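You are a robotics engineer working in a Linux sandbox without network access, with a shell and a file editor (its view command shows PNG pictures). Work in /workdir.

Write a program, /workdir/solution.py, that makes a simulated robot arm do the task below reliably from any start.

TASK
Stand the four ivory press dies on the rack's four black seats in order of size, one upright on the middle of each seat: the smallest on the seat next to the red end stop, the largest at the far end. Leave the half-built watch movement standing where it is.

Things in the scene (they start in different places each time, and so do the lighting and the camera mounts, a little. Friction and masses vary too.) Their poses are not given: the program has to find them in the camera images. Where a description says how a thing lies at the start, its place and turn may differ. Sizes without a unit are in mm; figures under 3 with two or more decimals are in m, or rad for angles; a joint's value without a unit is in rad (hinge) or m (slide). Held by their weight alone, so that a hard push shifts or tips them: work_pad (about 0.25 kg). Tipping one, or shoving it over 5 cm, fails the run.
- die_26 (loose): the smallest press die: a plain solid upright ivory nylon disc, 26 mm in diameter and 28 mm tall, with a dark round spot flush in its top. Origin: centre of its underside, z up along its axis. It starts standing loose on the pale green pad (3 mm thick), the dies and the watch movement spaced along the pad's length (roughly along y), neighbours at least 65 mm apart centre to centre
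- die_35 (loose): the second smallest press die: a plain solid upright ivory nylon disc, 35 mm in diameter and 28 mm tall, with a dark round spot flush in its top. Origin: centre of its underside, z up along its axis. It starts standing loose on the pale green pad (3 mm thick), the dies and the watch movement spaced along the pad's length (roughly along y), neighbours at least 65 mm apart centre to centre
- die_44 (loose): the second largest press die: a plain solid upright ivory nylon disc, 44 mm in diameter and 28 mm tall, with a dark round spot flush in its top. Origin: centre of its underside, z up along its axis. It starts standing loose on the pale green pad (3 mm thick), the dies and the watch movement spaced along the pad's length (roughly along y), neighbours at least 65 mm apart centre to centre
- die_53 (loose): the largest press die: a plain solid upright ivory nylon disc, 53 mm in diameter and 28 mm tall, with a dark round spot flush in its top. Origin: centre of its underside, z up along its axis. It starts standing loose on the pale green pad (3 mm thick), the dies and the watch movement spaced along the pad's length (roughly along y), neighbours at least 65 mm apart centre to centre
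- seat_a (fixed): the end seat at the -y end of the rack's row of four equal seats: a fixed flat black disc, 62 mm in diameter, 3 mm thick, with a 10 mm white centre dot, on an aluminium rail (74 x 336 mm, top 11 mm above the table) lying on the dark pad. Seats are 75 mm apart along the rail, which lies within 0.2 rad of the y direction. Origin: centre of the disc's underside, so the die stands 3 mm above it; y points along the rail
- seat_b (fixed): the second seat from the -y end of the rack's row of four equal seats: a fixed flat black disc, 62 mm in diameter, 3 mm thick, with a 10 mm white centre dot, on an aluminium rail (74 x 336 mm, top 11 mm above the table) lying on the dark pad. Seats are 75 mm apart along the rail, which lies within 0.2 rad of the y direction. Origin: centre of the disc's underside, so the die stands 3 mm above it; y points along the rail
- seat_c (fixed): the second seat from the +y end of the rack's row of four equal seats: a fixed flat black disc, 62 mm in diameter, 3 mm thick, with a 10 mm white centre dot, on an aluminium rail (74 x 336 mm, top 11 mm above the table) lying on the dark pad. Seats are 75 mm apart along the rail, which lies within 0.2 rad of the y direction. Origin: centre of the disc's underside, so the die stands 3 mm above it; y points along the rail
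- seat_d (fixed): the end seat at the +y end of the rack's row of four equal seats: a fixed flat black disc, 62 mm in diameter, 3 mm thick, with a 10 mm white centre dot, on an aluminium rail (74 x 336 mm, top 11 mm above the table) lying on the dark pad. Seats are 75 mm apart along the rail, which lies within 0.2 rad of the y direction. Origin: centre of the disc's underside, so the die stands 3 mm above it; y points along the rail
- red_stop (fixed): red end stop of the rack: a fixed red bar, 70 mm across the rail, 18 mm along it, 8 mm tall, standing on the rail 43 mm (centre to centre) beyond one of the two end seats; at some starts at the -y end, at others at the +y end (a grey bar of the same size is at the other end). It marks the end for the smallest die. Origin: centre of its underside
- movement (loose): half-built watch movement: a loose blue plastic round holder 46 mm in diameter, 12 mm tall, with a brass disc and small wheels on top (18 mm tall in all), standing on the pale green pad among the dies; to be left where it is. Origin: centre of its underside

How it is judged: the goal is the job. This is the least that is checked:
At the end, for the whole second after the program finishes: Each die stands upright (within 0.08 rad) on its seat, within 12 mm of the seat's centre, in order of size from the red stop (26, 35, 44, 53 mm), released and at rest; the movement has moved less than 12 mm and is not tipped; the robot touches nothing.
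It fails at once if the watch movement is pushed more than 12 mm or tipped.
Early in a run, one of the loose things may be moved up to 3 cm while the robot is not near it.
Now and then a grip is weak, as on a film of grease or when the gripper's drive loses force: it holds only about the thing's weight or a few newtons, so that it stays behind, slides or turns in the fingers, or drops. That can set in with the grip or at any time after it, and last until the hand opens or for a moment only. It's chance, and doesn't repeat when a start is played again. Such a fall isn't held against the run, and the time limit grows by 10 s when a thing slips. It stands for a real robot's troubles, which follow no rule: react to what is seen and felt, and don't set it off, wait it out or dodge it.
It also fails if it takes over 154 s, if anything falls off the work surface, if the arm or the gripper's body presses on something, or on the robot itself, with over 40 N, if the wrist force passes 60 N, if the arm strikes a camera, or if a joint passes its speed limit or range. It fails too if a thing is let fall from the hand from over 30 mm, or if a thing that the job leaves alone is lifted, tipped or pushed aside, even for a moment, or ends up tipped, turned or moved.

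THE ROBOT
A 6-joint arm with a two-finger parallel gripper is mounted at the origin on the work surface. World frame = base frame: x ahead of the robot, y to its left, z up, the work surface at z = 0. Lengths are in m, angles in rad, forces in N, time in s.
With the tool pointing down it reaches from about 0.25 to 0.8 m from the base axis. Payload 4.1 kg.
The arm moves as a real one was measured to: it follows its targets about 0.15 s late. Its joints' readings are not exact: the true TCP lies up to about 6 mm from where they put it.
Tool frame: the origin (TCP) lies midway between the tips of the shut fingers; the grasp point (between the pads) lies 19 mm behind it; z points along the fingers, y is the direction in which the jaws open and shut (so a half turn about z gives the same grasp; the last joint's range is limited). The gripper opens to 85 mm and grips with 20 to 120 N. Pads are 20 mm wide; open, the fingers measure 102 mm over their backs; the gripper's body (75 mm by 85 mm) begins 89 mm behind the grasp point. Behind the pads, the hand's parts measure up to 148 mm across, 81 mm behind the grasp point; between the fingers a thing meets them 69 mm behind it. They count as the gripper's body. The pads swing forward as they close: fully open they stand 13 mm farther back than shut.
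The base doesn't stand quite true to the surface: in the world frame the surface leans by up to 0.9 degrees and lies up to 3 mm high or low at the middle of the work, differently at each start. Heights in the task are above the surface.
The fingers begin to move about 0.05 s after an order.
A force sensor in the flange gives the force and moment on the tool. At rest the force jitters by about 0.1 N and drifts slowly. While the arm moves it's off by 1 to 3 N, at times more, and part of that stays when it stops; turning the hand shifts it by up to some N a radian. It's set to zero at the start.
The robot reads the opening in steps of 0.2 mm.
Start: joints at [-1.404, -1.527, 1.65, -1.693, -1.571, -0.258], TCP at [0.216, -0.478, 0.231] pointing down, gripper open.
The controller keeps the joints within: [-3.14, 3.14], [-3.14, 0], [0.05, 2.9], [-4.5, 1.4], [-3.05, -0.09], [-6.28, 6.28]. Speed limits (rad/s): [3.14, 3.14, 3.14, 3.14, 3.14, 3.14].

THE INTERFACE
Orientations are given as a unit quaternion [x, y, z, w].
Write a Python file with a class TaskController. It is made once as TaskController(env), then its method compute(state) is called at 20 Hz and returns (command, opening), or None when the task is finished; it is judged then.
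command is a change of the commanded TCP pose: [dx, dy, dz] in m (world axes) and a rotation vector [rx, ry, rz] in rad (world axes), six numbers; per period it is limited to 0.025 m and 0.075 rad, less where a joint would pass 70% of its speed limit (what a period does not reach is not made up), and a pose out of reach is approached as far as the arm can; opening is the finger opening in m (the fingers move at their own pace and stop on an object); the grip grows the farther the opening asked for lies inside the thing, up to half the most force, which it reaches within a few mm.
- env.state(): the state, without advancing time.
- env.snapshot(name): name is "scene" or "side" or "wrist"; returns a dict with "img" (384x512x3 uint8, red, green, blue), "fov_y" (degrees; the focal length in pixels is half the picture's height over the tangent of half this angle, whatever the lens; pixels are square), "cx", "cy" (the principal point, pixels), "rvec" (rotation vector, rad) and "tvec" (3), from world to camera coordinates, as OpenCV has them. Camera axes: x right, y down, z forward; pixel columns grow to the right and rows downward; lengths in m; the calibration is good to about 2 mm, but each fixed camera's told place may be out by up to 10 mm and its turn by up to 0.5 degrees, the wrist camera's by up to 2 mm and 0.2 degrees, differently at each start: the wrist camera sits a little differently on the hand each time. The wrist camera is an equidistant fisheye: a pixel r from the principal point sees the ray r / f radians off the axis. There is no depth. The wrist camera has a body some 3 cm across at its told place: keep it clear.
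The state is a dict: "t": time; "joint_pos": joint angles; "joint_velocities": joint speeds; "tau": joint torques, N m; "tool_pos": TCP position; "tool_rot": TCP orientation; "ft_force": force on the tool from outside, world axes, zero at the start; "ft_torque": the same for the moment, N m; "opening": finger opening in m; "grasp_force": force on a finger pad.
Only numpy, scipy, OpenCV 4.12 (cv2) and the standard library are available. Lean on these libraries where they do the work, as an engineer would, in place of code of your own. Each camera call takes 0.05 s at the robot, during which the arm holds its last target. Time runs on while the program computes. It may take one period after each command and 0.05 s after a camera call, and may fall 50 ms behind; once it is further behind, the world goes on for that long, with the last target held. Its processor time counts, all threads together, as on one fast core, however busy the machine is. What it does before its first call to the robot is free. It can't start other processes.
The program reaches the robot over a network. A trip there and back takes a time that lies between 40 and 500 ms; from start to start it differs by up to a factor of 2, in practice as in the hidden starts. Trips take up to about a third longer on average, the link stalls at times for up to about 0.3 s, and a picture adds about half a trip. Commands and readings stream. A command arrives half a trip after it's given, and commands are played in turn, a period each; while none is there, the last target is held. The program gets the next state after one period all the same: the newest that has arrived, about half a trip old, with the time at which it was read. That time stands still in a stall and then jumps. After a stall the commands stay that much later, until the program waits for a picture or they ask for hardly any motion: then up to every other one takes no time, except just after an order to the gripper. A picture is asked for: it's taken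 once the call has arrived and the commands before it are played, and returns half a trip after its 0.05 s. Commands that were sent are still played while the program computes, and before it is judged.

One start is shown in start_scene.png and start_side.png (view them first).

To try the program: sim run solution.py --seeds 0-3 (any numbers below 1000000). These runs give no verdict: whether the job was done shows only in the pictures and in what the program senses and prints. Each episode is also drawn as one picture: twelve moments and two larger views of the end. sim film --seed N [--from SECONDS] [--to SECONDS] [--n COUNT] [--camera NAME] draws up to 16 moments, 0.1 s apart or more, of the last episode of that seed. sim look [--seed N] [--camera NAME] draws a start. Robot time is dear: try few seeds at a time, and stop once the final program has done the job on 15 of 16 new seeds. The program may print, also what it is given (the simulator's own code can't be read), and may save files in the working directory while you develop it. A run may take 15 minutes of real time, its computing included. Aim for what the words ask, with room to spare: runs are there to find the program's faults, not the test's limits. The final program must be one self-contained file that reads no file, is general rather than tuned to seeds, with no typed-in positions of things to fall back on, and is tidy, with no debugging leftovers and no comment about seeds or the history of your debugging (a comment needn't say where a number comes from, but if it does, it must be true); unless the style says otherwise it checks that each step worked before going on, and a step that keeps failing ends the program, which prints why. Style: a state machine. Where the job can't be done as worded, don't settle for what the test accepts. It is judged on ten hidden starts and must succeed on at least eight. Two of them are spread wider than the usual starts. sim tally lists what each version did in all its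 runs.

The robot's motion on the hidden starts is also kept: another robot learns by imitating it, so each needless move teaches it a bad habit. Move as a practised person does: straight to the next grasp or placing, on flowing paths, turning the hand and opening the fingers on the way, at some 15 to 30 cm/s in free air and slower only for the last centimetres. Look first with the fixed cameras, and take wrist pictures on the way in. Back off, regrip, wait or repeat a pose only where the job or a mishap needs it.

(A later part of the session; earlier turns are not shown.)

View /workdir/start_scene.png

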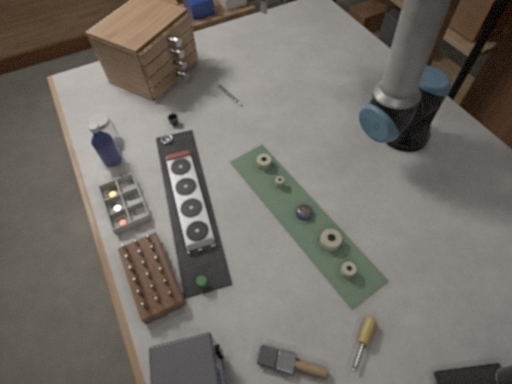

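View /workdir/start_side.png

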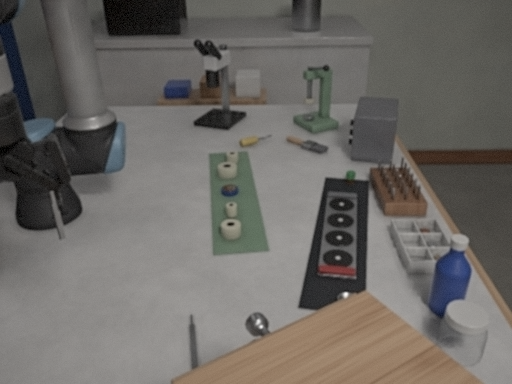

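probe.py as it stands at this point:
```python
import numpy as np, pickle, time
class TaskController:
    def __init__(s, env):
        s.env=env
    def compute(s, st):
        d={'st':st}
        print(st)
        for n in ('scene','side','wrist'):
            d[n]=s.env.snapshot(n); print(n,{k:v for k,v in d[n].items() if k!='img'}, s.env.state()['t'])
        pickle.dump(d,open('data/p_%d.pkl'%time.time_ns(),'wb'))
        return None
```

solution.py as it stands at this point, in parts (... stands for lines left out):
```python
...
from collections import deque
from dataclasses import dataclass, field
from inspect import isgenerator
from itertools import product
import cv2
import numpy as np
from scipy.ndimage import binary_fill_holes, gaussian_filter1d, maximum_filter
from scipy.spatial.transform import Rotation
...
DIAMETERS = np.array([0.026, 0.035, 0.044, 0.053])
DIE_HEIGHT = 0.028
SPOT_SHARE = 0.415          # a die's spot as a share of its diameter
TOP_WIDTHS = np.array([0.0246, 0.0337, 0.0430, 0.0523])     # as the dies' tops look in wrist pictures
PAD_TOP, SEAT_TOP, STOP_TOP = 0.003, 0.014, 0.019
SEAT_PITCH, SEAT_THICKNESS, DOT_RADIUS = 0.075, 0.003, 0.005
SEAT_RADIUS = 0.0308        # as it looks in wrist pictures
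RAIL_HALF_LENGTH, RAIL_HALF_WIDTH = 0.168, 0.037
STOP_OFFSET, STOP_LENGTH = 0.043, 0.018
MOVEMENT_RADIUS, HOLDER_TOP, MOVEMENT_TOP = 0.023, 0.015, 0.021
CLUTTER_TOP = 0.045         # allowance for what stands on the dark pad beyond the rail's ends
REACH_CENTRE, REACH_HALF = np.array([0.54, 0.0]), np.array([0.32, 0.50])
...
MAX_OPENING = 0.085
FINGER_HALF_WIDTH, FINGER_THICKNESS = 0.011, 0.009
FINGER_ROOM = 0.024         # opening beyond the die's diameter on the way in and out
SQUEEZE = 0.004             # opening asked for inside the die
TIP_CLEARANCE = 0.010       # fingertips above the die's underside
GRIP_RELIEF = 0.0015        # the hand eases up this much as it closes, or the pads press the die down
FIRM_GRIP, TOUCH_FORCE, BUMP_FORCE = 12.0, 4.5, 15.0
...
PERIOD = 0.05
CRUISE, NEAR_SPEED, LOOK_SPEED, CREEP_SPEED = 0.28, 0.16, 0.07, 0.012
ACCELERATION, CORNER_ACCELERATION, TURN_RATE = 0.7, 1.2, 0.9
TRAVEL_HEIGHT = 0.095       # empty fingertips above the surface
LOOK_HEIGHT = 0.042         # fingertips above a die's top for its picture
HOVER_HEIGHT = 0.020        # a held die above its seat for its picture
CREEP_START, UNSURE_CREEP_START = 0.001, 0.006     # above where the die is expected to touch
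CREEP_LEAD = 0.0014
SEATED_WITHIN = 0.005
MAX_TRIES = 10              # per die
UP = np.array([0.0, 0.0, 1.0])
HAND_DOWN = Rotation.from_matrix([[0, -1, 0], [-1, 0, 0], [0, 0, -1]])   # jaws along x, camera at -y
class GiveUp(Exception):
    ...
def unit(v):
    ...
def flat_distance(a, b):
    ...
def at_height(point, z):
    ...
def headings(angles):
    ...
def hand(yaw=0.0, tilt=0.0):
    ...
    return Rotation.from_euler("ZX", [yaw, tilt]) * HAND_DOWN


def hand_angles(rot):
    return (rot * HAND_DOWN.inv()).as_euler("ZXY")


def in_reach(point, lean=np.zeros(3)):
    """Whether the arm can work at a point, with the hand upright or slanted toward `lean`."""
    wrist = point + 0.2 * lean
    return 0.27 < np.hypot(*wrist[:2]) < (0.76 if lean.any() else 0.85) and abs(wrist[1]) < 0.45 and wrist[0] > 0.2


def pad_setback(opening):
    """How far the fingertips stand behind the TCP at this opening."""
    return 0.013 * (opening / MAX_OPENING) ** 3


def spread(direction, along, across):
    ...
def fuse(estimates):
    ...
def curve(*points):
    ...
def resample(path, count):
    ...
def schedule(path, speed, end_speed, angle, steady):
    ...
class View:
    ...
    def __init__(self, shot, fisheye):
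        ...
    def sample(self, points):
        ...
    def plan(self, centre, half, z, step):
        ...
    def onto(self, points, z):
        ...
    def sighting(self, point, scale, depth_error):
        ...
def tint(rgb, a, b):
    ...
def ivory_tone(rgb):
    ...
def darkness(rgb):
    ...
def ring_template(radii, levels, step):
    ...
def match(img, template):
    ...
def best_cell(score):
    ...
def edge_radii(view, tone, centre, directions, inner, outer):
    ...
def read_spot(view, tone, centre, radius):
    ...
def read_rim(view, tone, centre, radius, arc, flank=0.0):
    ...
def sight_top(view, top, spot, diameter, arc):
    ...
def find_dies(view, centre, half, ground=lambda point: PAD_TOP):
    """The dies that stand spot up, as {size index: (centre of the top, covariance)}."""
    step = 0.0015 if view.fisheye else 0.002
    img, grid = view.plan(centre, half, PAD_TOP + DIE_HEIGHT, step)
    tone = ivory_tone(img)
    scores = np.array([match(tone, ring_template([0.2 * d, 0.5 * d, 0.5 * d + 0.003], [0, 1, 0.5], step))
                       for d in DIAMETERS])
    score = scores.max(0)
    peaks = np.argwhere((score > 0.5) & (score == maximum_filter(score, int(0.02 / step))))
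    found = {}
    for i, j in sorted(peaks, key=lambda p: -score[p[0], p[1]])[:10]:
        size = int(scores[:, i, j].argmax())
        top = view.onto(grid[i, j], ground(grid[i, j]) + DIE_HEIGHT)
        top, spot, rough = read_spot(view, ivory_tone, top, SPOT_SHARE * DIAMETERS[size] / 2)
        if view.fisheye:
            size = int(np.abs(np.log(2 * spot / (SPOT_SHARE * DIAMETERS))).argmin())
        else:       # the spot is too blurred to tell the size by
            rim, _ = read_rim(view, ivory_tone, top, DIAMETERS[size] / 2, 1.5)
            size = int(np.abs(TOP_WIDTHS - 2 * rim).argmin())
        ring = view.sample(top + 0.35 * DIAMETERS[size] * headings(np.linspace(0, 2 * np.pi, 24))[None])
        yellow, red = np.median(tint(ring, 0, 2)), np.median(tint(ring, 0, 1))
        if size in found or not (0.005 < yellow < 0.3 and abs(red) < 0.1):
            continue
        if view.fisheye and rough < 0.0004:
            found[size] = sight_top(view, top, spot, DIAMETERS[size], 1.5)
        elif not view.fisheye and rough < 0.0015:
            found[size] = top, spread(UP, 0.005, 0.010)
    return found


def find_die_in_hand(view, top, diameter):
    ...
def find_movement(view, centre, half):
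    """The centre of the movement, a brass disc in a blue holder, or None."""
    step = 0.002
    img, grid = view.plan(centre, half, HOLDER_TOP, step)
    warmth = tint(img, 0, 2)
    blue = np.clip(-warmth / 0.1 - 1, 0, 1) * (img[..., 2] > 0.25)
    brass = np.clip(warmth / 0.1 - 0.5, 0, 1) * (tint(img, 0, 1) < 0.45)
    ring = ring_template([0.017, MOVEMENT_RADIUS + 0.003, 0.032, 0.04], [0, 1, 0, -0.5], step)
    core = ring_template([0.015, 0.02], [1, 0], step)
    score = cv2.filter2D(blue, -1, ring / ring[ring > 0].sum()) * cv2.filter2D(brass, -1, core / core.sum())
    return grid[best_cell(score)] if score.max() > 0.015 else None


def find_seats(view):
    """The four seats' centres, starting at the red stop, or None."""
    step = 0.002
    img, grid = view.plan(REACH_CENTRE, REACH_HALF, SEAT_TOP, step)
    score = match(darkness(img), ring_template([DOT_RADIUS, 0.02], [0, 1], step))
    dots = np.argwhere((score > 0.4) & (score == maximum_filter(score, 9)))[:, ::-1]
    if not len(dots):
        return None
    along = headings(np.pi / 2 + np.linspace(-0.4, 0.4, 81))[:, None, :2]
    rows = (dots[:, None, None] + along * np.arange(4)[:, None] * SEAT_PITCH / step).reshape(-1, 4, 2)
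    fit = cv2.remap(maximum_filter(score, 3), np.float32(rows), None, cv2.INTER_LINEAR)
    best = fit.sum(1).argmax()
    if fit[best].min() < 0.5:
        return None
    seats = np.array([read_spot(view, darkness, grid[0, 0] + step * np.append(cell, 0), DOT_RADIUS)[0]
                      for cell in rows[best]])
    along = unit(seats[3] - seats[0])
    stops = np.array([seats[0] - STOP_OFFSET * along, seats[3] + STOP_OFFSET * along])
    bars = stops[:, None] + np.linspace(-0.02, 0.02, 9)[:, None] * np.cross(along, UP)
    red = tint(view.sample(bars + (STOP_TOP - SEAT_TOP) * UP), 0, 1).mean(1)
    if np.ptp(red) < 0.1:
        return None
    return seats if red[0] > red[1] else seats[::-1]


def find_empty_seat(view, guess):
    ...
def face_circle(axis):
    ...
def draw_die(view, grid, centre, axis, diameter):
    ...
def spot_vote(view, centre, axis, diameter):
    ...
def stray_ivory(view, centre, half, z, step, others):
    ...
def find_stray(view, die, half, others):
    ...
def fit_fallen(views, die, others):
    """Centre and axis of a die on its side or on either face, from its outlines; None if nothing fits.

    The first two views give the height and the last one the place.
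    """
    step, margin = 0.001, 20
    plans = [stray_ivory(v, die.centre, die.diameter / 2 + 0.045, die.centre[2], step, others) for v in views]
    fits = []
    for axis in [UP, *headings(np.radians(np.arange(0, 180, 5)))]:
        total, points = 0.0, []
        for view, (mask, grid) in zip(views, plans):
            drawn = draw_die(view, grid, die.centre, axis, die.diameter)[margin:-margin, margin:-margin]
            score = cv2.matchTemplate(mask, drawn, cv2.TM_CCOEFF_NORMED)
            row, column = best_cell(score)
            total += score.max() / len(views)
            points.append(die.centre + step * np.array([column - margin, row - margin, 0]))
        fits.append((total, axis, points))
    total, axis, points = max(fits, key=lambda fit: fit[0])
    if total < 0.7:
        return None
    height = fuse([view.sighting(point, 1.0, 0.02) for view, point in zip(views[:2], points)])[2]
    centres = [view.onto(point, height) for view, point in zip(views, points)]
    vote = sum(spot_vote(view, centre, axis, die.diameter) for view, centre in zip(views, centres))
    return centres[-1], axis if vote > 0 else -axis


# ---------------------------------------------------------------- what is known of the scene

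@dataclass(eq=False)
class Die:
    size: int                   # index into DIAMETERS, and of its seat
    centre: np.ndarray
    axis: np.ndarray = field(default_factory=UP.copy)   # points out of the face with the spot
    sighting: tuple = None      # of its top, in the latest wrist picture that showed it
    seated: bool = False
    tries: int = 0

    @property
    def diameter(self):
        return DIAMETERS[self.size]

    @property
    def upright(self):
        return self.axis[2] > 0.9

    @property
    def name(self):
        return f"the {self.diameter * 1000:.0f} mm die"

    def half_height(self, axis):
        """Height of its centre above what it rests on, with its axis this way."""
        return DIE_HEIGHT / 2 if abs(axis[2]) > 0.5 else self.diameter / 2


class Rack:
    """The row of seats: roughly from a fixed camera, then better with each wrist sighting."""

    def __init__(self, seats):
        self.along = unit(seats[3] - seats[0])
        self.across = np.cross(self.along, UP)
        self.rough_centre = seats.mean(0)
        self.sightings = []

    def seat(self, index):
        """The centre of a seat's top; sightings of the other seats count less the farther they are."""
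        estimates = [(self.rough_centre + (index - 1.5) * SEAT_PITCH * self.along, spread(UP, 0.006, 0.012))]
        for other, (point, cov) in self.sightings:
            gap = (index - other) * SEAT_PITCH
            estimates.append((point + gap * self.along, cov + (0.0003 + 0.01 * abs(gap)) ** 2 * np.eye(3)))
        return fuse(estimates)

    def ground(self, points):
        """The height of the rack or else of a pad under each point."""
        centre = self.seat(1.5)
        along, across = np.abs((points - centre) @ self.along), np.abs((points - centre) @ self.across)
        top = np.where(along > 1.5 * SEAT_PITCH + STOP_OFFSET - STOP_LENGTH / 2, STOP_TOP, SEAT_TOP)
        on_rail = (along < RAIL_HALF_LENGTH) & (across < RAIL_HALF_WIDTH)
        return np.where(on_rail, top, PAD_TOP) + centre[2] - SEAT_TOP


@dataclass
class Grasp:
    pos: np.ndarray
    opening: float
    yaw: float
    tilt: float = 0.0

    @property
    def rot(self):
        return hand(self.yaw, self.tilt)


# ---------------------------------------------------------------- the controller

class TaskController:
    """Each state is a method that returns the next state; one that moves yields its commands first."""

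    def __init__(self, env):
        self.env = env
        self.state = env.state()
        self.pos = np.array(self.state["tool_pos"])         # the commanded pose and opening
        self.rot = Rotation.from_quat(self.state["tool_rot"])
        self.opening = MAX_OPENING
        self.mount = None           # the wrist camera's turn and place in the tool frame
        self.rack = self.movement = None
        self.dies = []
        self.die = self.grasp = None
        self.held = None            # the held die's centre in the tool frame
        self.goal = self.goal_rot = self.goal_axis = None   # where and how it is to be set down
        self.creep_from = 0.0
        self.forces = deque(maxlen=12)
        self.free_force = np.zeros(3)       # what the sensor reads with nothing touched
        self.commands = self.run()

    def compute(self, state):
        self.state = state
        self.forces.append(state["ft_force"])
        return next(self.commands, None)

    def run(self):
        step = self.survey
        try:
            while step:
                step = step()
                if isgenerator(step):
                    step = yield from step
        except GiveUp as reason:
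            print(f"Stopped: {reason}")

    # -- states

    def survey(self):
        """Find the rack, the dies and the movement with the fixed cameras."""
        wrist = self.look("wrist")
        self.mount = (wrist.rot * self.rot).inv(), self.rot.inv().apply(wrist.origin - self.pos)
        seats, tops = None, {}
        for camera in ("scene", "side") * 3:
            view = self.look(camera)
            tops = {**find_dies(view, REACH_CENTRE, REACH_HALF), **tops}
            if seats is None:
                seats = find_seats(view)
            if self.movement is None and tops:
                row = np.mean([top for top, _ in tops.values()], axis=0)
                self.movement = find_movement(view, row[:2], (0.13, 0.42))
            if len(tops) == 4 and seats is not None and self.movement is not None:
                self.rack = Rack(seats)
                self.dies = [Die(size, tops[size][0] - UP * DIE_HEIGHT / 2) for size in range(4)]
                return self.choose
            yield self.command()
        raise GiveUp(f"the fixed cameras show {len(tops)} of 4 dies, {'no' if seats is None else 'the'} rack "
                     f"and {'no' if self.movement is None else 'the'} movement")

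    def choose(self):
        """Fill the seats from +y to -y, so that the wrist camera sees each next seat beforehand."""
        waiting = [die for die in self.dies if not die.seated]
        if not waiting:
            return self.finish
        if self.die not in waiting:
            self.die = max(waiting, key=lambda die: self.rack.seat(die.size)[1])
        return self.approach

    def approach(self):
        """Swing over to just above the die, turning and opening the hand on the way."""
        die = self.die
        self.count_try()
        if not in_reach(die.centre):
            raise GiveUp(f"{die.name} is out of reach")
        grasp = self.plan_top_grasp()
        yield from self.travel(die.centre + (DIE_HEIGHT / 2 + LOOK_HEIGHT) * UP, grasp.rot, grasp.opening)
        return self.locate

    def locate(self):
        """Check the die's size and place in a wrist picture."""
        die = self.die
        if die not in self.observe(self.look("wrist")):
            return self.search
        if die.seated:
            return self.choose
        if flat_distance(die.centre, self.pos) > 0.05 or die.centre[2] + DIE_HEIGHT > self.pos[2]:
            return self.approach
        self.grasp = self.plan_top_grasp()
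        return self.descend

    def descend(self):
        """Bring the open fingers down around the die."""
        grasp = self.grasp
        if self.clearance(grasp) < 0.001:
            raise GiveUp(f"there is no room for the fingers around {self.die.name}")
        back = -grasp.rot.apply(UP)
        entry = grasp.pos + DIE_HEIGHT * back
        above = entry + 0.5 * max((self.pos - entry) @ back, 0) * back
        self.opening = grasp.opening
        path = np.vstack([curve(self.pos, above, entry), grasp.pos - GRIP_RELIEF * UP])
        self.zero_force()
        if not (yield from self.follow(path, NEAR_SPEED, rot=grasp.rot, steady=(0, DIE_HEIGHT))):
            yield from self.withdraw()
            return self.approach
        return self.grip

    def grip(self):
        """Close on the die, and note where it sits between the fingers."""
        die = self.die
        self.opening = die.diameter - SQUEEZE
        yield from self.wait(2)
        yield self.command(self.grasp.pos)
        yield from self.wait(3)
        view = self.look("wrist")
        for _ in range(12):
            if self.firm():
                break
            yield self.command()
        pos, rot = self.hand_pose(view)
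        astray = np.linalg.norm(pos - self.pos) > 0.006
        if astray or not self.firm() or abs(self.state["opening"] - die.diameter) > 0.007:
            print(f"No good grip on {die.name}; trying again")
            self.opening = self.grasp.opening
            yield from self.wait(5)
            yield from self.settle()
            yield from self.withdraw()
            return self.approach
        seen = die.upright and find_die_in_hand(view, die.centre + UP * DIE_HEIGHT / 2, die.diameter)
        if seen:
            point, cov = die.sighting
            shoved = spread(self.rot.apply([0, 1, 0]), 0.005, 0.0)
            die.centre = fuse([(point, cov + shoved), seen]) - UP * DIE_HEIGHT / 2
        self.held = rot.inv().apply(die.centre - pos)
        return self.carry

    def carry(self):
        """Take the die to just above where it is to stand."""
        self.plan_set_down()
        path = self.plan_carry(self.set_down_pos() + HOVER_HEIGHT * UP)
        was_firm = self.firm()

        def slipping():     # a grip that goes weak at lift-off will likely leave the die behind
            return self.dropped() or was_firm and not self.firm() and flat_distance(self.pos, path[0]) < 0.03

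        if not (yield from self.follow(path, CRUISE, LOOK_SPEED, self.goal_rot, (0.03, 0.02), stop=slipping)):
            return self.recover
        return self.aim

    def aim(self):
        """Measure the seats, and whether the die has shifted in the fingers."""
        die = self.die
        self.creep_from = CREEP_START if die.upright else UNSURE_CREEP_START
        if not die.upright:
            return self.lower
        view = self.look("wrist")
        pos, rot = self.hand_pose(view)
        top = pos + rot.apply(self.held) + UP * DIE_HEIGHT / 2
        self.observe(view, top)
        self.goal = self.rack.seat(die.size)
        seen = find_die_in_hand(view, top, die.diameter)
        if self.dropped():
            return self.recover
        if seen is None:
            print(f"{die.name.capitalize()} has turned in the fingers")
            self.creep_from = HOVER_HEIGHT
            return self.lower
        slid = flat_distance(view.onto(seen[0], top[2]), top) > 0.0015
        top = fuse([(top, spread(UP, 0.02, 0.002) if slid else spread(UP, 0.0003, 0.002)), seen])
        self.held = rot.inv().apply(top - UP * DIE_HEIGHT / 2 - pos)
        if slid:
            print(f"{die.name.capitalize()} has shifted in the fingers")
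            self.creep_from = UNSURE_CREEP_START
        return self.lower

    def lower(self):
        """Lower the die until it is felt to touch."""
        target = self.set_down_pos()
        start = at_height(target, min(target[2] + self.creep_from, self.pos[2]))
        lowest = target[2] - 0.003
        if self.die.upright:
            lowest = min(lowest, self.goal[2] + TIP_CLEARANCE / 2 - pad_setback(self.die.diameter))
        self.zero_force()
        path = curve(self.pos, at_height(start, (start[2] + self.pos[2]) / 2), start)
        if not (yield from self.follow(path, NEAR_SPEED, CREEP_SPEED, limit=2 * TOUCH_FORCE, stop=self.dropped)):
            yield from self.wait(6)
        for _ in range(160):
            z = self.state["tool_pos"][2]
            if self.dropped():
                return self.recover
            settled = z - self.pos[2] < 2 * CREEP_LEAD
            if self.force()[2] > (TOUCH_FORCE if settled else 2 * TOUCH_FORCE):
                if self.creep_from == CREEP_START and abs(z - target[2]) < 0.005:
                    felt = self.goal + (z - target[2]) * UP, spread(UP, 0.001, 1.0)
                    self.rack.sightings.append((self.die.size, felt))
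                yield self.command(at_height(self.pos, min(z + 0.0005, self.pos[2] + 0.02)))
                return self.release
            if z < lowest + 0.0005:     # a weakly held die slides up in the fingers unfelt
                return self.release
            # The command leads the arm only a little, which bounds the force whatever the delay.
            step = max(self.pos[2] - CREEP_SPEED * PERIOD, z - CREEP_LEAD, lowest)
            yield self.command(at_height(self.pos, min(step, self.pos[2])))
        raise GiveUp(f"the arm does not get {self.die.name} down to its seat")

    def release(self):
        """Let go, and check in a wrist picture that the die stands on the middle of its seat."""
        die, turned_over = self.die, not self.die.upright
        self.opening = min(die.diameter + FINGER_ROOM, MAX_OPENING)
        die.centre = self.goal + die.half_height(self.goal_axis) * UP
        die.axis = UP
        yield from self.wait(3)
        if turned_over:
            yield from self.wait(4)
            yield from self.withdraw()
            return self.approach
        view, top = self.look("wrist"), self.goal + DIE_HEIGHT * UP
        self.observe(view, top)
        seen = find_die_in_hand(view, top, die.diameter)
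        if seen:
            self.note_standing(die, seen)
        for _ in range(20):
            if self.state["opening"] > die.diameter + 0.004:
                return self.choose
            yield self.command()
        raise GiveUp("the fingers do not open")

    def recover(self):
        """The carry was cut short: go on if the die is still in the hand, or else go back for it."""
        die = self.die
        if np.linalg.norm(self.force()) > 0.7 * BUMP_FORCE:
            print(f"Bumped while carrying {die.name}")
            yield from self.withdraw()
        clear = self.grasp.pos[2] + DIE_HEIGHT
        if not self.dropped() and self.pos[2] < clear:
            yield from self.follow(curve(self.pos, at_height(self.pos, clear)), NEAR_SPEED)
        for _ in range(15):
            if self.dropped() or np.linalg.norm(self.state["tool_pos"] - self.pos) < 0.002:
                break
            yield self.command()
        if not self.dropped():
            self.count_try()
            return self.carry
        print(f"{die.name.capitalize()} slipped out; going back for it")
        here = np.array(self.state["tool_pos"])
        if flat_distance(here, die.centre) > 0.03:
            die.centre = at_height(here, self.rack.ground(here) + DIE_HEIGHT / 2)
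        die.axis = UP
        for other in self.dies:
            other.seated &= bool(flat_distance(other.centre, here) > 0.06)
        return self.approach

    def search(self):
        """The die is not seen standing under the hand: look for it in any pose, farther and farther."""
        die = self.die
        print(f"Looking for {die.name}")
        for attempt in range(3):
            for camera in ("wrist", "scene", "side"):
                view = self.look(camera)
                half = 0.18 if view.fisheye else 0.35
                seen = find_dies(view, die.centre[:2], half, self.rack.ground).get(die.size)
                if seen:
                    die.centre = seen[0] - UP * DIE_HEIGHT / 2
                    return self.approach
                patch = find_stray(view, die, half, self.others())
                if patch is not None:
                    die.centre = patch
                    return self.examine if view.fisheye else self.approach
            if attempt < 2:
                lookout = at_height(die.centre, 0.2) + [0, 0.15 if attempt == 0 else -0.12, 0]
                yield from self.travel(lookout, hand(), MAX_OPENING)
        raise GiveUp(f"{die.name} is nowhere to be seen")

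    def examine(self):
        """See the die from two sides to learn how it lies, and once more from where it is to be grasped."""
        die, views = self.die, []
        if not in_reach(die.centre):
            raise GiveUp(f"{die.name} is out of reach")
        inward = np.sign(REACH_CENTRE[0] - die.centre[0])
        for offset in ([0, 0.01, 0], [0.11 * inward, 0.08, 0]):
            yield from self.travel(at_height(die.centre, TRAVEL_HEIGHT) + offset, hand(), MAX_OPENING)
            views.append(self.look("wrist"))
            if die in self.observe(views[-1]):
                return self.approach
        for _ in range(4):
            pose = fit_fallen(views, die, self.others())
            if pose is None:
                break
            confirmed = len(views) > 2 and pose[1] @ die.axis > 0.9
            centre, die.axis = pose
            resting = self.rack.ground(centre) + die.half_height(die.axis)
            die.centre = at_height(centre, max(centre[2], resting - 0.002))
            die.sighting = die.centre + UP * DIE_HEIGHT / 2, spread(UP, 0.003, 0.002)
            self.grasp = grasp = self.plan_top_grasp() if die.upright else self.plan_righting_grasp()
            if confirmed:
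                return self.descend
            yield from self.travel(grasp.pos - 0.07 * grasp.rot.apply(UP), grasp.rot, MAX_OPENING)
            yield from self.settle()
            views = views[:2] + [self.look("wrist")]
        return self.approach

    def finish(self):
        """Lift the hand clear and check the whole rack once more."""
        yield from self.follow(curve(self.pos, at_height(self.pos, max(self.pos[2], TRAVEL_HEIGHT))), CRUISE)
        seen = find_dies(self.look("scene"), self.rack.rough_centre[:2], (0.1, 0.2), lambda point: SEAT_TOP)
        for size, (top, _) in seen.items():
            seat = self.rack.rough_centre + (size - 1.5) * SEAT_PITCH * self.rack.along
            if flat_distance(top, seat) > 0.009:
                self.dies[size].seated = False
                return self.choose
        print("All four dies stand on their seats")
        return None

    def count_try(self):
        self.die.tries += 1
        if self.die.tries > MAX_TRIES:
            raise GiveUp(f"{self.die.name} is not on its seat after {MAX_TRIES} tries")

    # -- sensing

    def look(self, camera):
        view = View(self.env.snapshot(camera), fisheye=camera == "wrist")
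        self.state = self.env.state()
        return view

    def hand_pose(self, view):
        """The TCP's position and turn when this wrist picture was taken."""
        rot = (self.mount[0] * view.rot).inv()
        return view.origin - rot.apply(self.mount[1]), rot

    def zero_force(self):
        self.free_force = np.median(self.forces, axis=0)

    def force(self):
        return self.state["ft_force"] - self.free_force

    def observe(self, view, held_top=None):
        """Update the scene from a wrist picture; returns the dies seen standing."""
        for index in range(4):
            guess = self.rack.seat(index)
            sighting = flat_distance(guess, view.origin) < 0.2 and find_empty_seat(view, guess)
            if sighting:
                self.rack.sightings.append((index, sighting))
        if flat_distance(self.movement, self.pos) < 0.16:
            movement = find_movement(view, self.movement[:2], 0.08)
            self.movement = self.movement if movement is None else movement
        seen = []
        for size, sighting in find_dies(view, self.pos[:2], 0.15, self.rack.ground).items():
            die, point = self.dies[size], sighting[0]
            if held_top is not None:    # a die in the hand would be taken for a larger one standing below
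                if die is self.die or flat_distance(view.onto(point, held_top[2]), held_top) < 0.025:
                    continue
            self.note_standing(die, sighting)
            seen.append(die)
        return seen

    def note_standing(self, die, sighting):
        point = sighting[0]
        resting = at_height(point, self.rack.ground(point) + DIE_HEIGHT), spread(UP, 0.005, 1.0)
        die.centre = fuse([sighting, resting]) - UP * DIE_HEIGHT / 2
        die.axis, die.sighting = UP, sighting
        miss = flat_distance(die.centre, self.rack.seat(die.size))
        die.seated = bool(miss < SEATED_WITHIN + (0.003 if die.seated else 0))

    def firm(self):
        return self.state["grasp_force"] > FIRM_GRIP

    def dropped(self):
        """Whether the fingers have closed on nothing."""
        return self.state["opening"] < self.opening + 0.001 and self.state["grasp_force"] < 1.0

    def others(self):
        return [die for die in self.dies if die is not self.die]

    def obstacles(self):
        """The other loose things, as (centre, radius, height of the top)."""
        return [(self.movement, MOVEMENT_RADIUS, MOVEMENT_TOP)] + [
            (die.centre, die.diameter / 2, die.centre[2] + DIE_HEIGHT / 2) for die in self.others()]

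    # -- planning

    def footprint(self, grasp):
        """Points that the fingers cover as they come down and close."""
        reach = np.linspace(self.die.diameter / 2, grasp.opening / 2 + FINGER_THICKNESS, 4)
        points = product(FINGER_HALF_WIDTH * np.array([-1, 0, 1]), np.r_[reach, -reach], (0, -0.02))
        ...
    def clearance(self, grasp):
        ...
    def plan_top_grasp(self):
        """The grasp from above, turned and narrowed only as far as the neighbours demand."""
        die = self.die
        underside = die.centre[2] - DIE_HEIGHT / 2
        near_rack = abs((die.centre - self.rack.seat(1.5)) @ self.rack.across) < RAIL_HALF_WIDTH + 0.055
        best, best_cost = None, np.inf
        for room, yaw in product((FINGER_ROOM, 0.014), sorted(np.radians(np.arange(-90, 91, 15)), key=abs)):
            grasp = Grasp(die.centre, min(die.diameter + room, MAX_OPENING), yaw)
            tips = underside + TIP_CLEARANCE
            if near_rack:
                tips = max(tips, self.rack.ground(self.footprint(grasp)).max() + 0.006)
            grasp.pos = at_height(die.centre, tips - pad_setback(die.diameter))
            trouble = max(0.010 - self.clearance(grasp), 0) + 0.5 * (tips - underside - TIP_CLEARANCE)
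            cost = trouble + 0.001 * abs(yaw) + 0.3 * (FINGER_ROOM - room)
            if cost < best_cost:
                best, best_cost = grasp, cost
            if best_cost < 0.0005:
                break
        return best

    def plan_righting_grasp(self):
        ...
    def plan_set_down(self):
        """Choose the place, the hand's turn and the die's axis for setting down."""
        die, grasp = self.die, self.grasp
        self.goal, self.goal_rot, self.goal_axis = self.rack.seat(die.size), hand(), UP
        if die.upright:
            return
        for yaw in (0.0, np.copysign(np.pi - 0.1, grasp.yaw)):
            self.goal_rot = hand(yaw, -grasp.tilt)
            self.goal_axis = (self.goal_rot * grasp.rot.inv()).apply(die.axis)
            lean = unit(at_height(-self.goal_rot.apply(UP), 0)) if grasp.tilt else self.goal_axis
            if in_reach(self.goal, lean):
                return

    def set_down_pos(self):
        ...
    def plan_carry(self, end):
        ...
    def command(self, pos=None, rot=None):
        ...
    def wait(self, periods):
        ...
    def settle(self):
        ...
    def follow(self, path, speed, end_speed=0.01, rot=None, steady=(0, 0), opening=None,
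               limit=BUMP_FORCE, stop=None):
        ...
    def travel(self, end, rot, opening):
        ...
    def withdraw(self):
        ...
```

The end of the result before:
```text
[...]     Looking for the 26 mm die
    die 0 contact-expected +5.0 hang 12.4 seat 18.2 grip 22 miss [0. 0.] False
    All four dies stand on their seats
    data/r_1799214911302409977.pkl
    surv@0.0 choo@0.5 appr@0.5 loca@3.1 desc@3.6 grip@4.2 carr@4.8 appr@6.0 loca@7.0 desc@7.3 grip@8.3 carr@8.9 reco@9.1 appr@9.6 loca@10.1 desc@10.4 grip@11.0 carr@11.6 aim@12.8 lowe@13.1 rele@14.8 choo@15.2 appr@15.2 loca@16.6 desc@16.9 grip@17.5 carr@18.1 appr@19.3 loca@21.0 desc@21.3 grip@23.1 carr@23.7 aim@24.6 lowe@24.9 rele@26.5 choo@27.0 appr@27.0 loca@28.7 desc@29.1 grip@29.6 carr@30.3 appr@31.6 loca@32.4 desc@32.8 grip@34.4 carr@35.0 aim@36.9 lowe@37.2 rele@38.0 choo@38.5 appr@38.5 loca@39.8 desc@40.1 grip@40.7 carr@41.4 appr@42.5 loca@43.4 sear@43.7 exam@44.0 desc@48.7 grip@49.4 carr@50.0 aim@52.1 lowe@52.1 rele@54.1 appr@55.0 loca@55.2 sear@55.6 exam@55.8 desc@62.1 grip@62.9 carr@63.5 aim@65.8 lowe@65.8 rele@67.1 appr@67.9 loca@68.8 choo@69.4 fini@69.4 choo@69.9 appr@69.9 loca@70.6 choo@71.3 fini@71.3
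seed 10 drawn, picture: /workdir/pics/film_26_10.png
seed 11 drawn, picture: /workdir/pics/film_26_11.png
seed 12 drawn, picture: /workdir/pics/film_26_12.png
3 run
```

```bash
cd /workdir; cat > t10.py <<'E'
from solution import *
import pickle
log,pics=pickle.load(open('data/r_1799214856733424396.pkl','rb'));o=[]
for p in pics[1:3]:
    v=View(p[2],False);img,g=v.plan(REACH_CENTRE,REACH_HALF,.014,.002);sc=match(darkness(img),ring_template([DOT_RADIUS, 0.02], [0, 1], .002))
    o+=[cv2.resize(np.clip(img*150,0,255).astype('u1'),None,fx=1.6,fy=1.6),cv2.resize(np.dstack([np.clip(sc*255,0,255).astype('u1')]*3),None,fx=1.6,fy=1.6)]
cv2.imwrite('pics/f.png',np.hstack(o)[...,::-1])
log,pics=pickle.load(open('data/r_1799214911302409977.pkl','rb'))
seats=find_seats(View(pics[1][2],False))
for p in pics:
  if p[1]=='finish':
    for k,(t,_) in find_dies(View(p[2],False),seats.mean(0)[:2],(.1,.2),lambda q:SEAT_TOP).items():print(k,((t-seats[k])*1e3).round(1))
E
python3 t10.py
```

View /workdir/pics/f.png

View /workdir/pics/film_26_12.png

```text
3 [-0.6 -0.9 28. ]
2 [ 12.7 -74.2  28. ]
0 [ 0.1 -2.4 28. ]
3 [-0.3 -0.6 28. ]
2 [-0.2 -1.4 28. ]
0 [-0.  -2.5 28. ]
```

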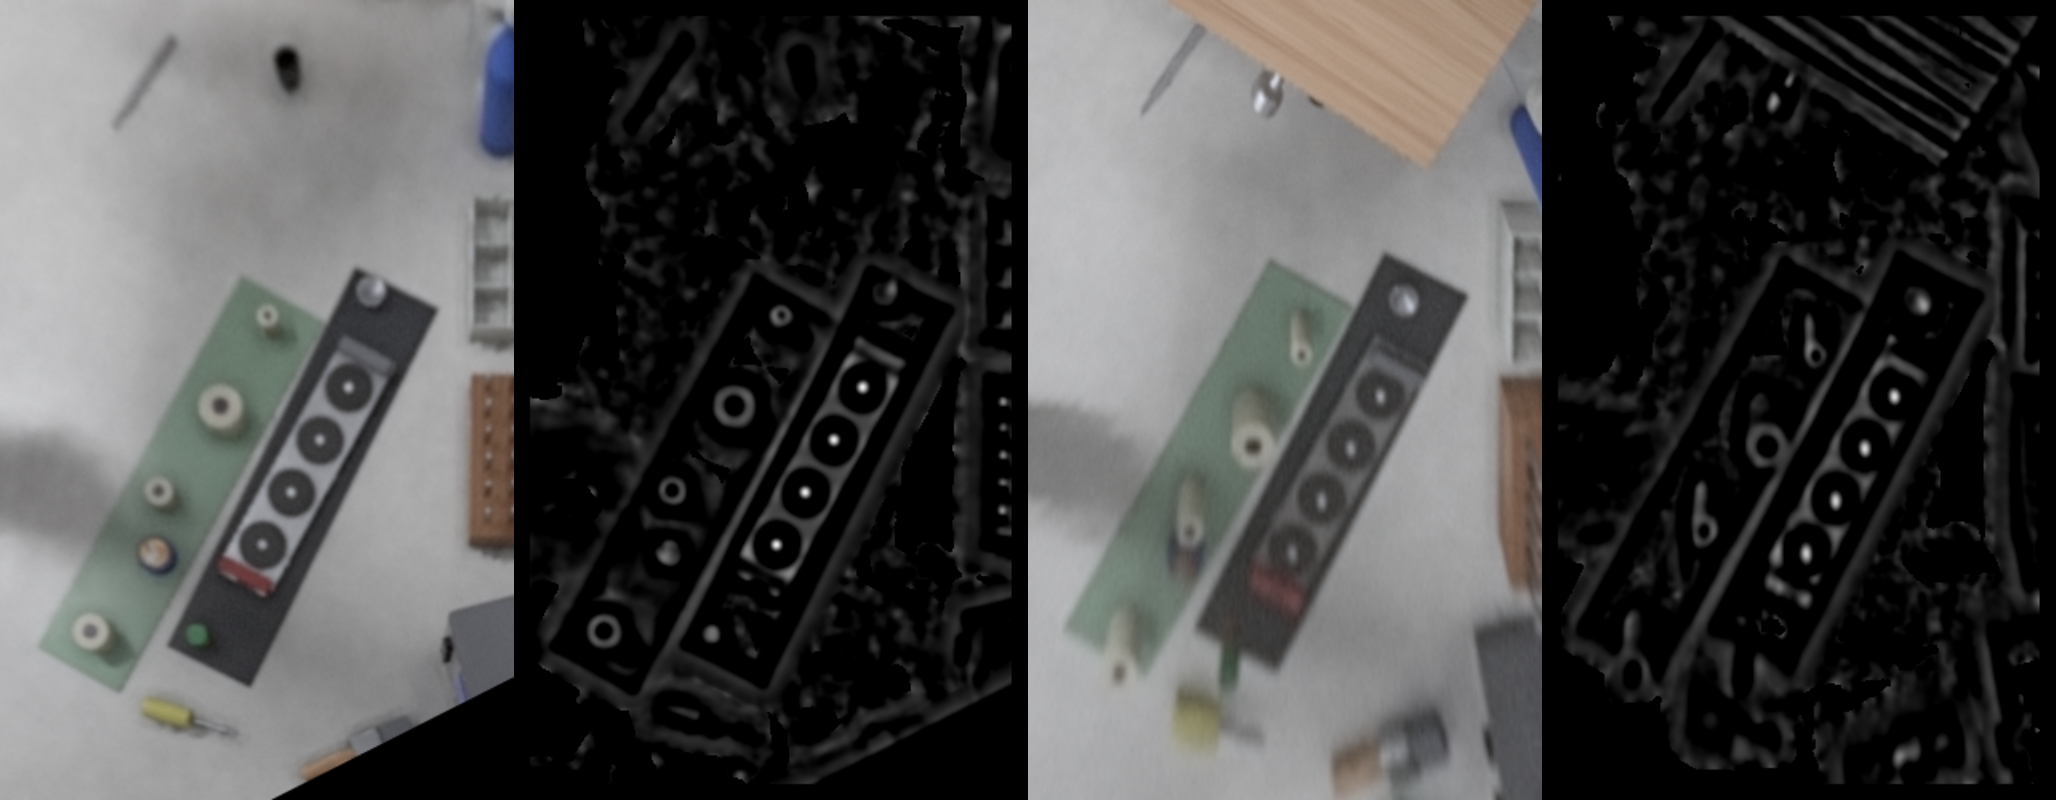

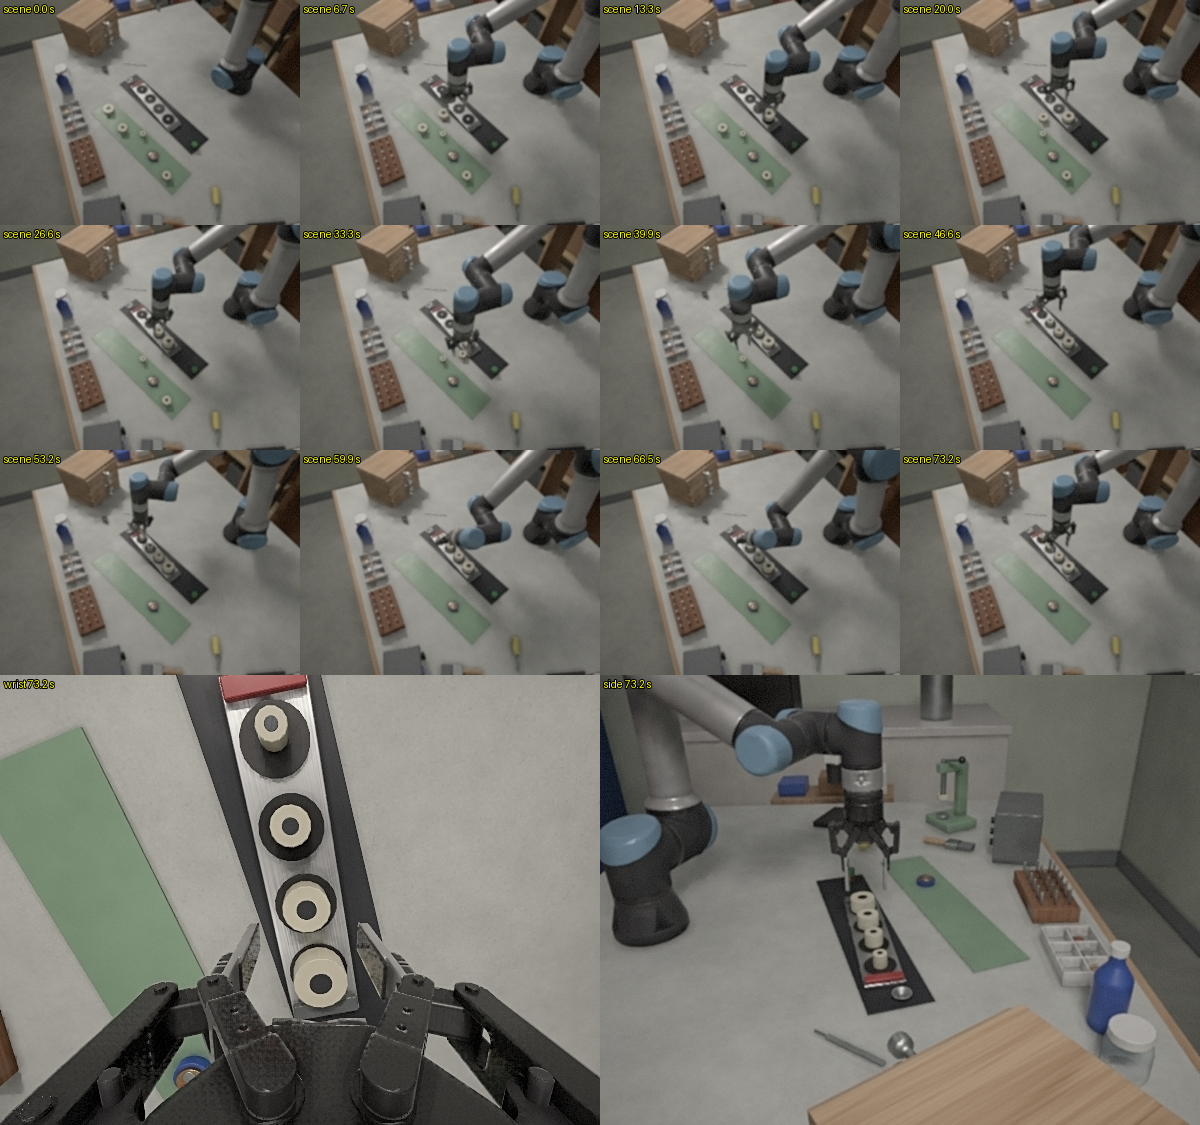

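```bash
cd /workdir; cat > e5.py <<'E'
exec(open('ed.py').read())
rep("headings(np.pi / 2 + np.linspace(-0.4, 0.4, 81))","headings(np.radians(np.arange(0, 180, 0.75)))")
rep("dots = np.argwhere((score > 0.4) & (score == maximum_filter(score, 9)))[:, ::-1]\n    if not len(dots):","dots = np.argwhere((score > 0.5) & (score == maximum_filter(score, 9)))[:100, ::-1]\n    if not len(dots):")
rep('''    return grid[best_cell(score)] if score.max() > 0.015''','''    score *= cv2.blur(np.float32(tint(img, 1, 0) > 0.1), (40, 40)) > 0.2       # on the green pad
    return grid[best_cell(score)] if score.max() > 0.015''')
between("            if self.movement is None and tops:","    def choose",'''            if self.movement is None:
                self.movement = find_movement(view, REACH_CENTRE, REACH_HALF)
            if len(tops) == 4 and seats is not None:
                self.rack = Rack(seats)
                self.dies = [Die(size, tops[size][0] - UP * DIE_HEIGHT / 2) for size in range(4)]
                return self.choose
            yield self.command()
        raise GiveUp(f"the fixed cameras show {len(tops)} of the 4 dies and {'no' if seats is None else 'the'} rack")

''')
between("        if flat_distance(self.movement, self.pos) < 0.16","        seen = []",'''        movement = find_movement(view, self.pos[:2], 0.15)
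        if movement is not None:
            self.movement = movement
''')
between("        return [(self.movement, MOVEMENT_RADIUS","    # -- planning",'''        things = [(die.centre, die.diameter / 2, die.centre[2] + DIE_HEIGHT / 2) for die in self.others()]
        if self.movement is not None:
            things.append((self.movement, MOVEMENT_RADIUS, MOVEMENT_TOP))
        return things

''')
between("        for size, (top, _) in seen.items():",'        print("All four','''        for top, _ in seen.values():
            misses = flat_distance(self.rack.rough_seats, top)
            if misses.min() > 0.009:
                self.dies[misses.argmin()].seated = False
                return self.choose
''')
rep("self.rack.rough_centre[:2], (0.1, 0.2), lambda","self.rack.seat(1.5)[:2], 0.2, lambda")
rep("            if misses.min() > 0.009:","            if 0.009 < misses.min() < SEAT_PITCH / 2:")
rep("        self.rough_centre = seats.mean(0)\n","        self.yaw = np.arctan(-self.along[0] / self.along[1])    # of a hand whose jaws lie across the rail\n        self.rough_seats = seats\n")
rep("[(self.rough_centre + (index - 1.5) * SEAT_PITCH * self.along, spread(UP, 0.006, 0.012))]","[(rough, spread(UP, 0.006, 0.012))]")
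rep("        estimates = [(rough,","        rough = self.rough_seats.mean(0) + (index - 1.5) * SEAT_PITCH * self.along\n        estimates = [(rough,")
rep("for room, yaw in product((FINGER_ROOM","for room, turn in product((FINGER_ROOM")
rep("min(die.diameter + room, MAX_OPENING), yaw)","min(die.diameter + room, MAX_OPENING), self.rack.yaw + turn)")
rep("0.001 * abs(yaw)","0.001 * abs(turn)")
rep("self.rack.seat(die.size), hand(), UP","self.rack.seat(die.size), hand(self.rack.yaw), UP")
rep("for yaw in (0.0, np.copysign(np.pi - 0.1, grasp.yaw)):","for yaw in (self.rack.yaw, self.rack.yaw - np.copysign(np.pi - 0.05, self.rack.yaw)):")
between("    wrist = point + 0.2 * lean","def pad_setback",'''    if lean is None:
        return 0.24 < np.hypot(*point[:2]) < 0.86 and point[0] > 0.1
    wrist = point + 0.2 * lean
    return 0.28 < np.hypot(*wrist[:2]) < 0.76 and abs(wrist[1]) < 0.45 and wrist[0] > 0.2


''')
rep("lean=np.zeros(3)","lean=None")
save()
E
python3 e5.py; sed -i "s/^        print(st)$//; s/; print(n,.*$//; s/('scene','side','wrist')/('scene','side')/" probe.py; sim run probe.py --seeds 100-131 | grep -c ran
cat > t11.py <<'E'
src=open('solution.py').read().replace("        if size in found or not","        DBG.append((size,top,score[i,j],rough,yellow,red,0 if view.fisheye else rim))\n        if size in found or not").replace("    score *= cv2.blur","    MV.append(score.max());score *= cv2.blur").replace("    if fit[best].min() < 0.5:","    MV.append(fit[best].min())\n    if fit[best].min() < 0.5:")
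DBG=[];MV=[];exec(src)
import pickle,glob,time
np.set_printoptions(precision=2,suppress=True,linewidth=220);T=[]
files=sorted(glob.glob('data/p_*'));shots=[pickle.load(open(f,'rb'))['scene'] for f in files]+[pickle.load(open(f,'rb'))[1][1][2] for f in sorted(glob.glob('data/r_*'))[-5:]]
for n,sh in enumerate(shots):
    DBG.clear();MV.clear();t=time.process_time();v=View(sh,False)
    o=find_dies(v,REACH_CENTRE,REACH_HALF);r=find_seats(v);m=find_movement(v,REACH_CENTRE,REACH_HALF);t=time.process_time()-t
    G=[d for d in DBG if d[0] in o and d[1] is o[d[0]][0]];G.sort(key=lambda d:d[0]);P=np.array([d[1] for d in G])
    print(n,len(o),'t%.2f'%t,'score %.2f rough %.2f yel %.3f'%(min(d[2] for d in G),max(d[3] for d in G)*1e3,min(d[4] for d in G)),np.array([d[6]*2e3 for d in G]).round(1),np.array(MV),'yaw %.2f'%Rack(r).yaw if r is not None else None,P[:,:2].min(0),P[:,:2].max(0),'rmax %.2f'%np.hypot(*np.vstack([P,r])[:,:2].T).max(),m is not None and flat_distance(P,m).min().round(3))
    img,g=v.plan(REACH_CENTRE,REACH_HALF,.03,.003);img=np.clip(img*150,0,255).astype('u1');px=lambda p:tuple(int(a) for a in(p[:2]-g[0,0,:2])/.003)
    for k in o: cv2.putText(img,str(k),px(o[k][0]+[.03,0,0]),0,.45,(255,0,0),1)
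    if m is not None: cv2.circle(img,px(m),11,(255,255,0))
    cv2.circle(img,px(r[0]),11,(0,255,255));T.append(img)
T+=[T[0]*0]*(-len(T)%9);cv2.imwrite('pics/f.png',np.vstack([np.hstack(T[i:i+9]) for i in range(0,len(T),9)])[...,::-1])
E
python3 t11.py
```

View /workdir/pics/f.png

```text
32
0 4 t0.09 score 0.71 rough 0.58 yel 0.054 [25.  34.3 41.7 51.5] [0.84 0.22] yaw -0.00 [ 0.49 -0.26] [0.54 0.12] rmax 0.69 0.065
1 4 t0.08 score 0.68 rough 0.28 yel 0.024 [26.6 33.7 42.8 51.9] [0.9  0.23] yaw 0.13 [ 0.57 -0.13] [0.62 0.19] rmax 0.62 0.073
2 4 t0.08 score 0.82 rough 0.22 yel 0.050 [24.9 34.  42.2 51.9] [0.89 0.23] yaw -0.16 [ 0.57 -0.02] [0.62 0.24] rmax 0.64 0.099
3 4 t0.08 score 0.82 rough 0.48 yel 0.028 [26.  34.4 43.7 52.3] [0.9  0.17] yaw 0.02 [ 0.39 -0.1 ] [0.43 0.32] rmax 0.68 0.093
4 4 t0.08 score 0.78 rough 0.47 yel 0.043 [26.  34.2 43.3 52. ] [0.9  0.28] yaw 0.24 [ 0.66 -0.17] [0.67 0.1 ] rmax 0.68 0.132
5 4 t0.08 score 0.69 rough 0.53 yel 0.028 [26.3 34.7 42.8 51.2] [0.92 0.06] yaw 0.03 [ 0.41 -0.23] [0.48 0.09] rmax 0.65 0.073
6 4 t0.08 score 0.72 rough 0.49 yel 0.053 [28.2 35.  43.5 51.3] [0.88 0.06] yaw -0.26 [ 0.46 -0.31] [0.49 0.11] rmax 0.71 0.077
7 4 t0.08 score 0.68 rough 0.21 yel 0.031 [27.1 34.6 43.  51.4] [0.81 0.25] yaw -0.20 [ 0.56 -0.13] [0.64 0.23] rmax 0.68 0.105
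8 4 t0.08 score 0.72 rough 0.27 yel 0.035 [26.5 33.9 43.  52.2] [0.86 0.19] yaw -0.12 [ 0.65 -0.08] [0.66 0.21] rmax 0.69 0.066
9 4 t0.08 score 0.84 rough 0.40 yel 0.033 [26.  35.2 43.5 52.9] [0.91 0.25] yaw 0.28 [ 0.38 -0.02] [0.48 0.3 ] rmax 0.67 0.086
Traceback (most recent call last):
  File "/workdir/t11.py", line 10, in <module>
    print(n,len(o),'t%.2f'%t,'score %.2f rough %.2f yel %.3f'%(min(d[2] for d in G),max(d[3] for d in G)*1e3,min(d[4] for d in G)),np.array([d[6]*2e3 for d in G]).round(1),np.array(MV),'yaw %.2f'%Rack(r).yaw if r is not None else None,P[:,:2].min(0),P[:,:2].max(0),'rmax %.2f'%np.hypot(*np.vstack([P,r])[:,:2].T).max(),m is not None and flat_distance(P,m).min().round(3))
                                                                                                                                                                                                                                                                                               ~~~~~~~~~^^^^^^^
ValueError: all the input array dimensions except for the concatenation axis must match exactly, but along dimension 1, the array at index 0 has size 3 and the array at index 1 has size 1
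```

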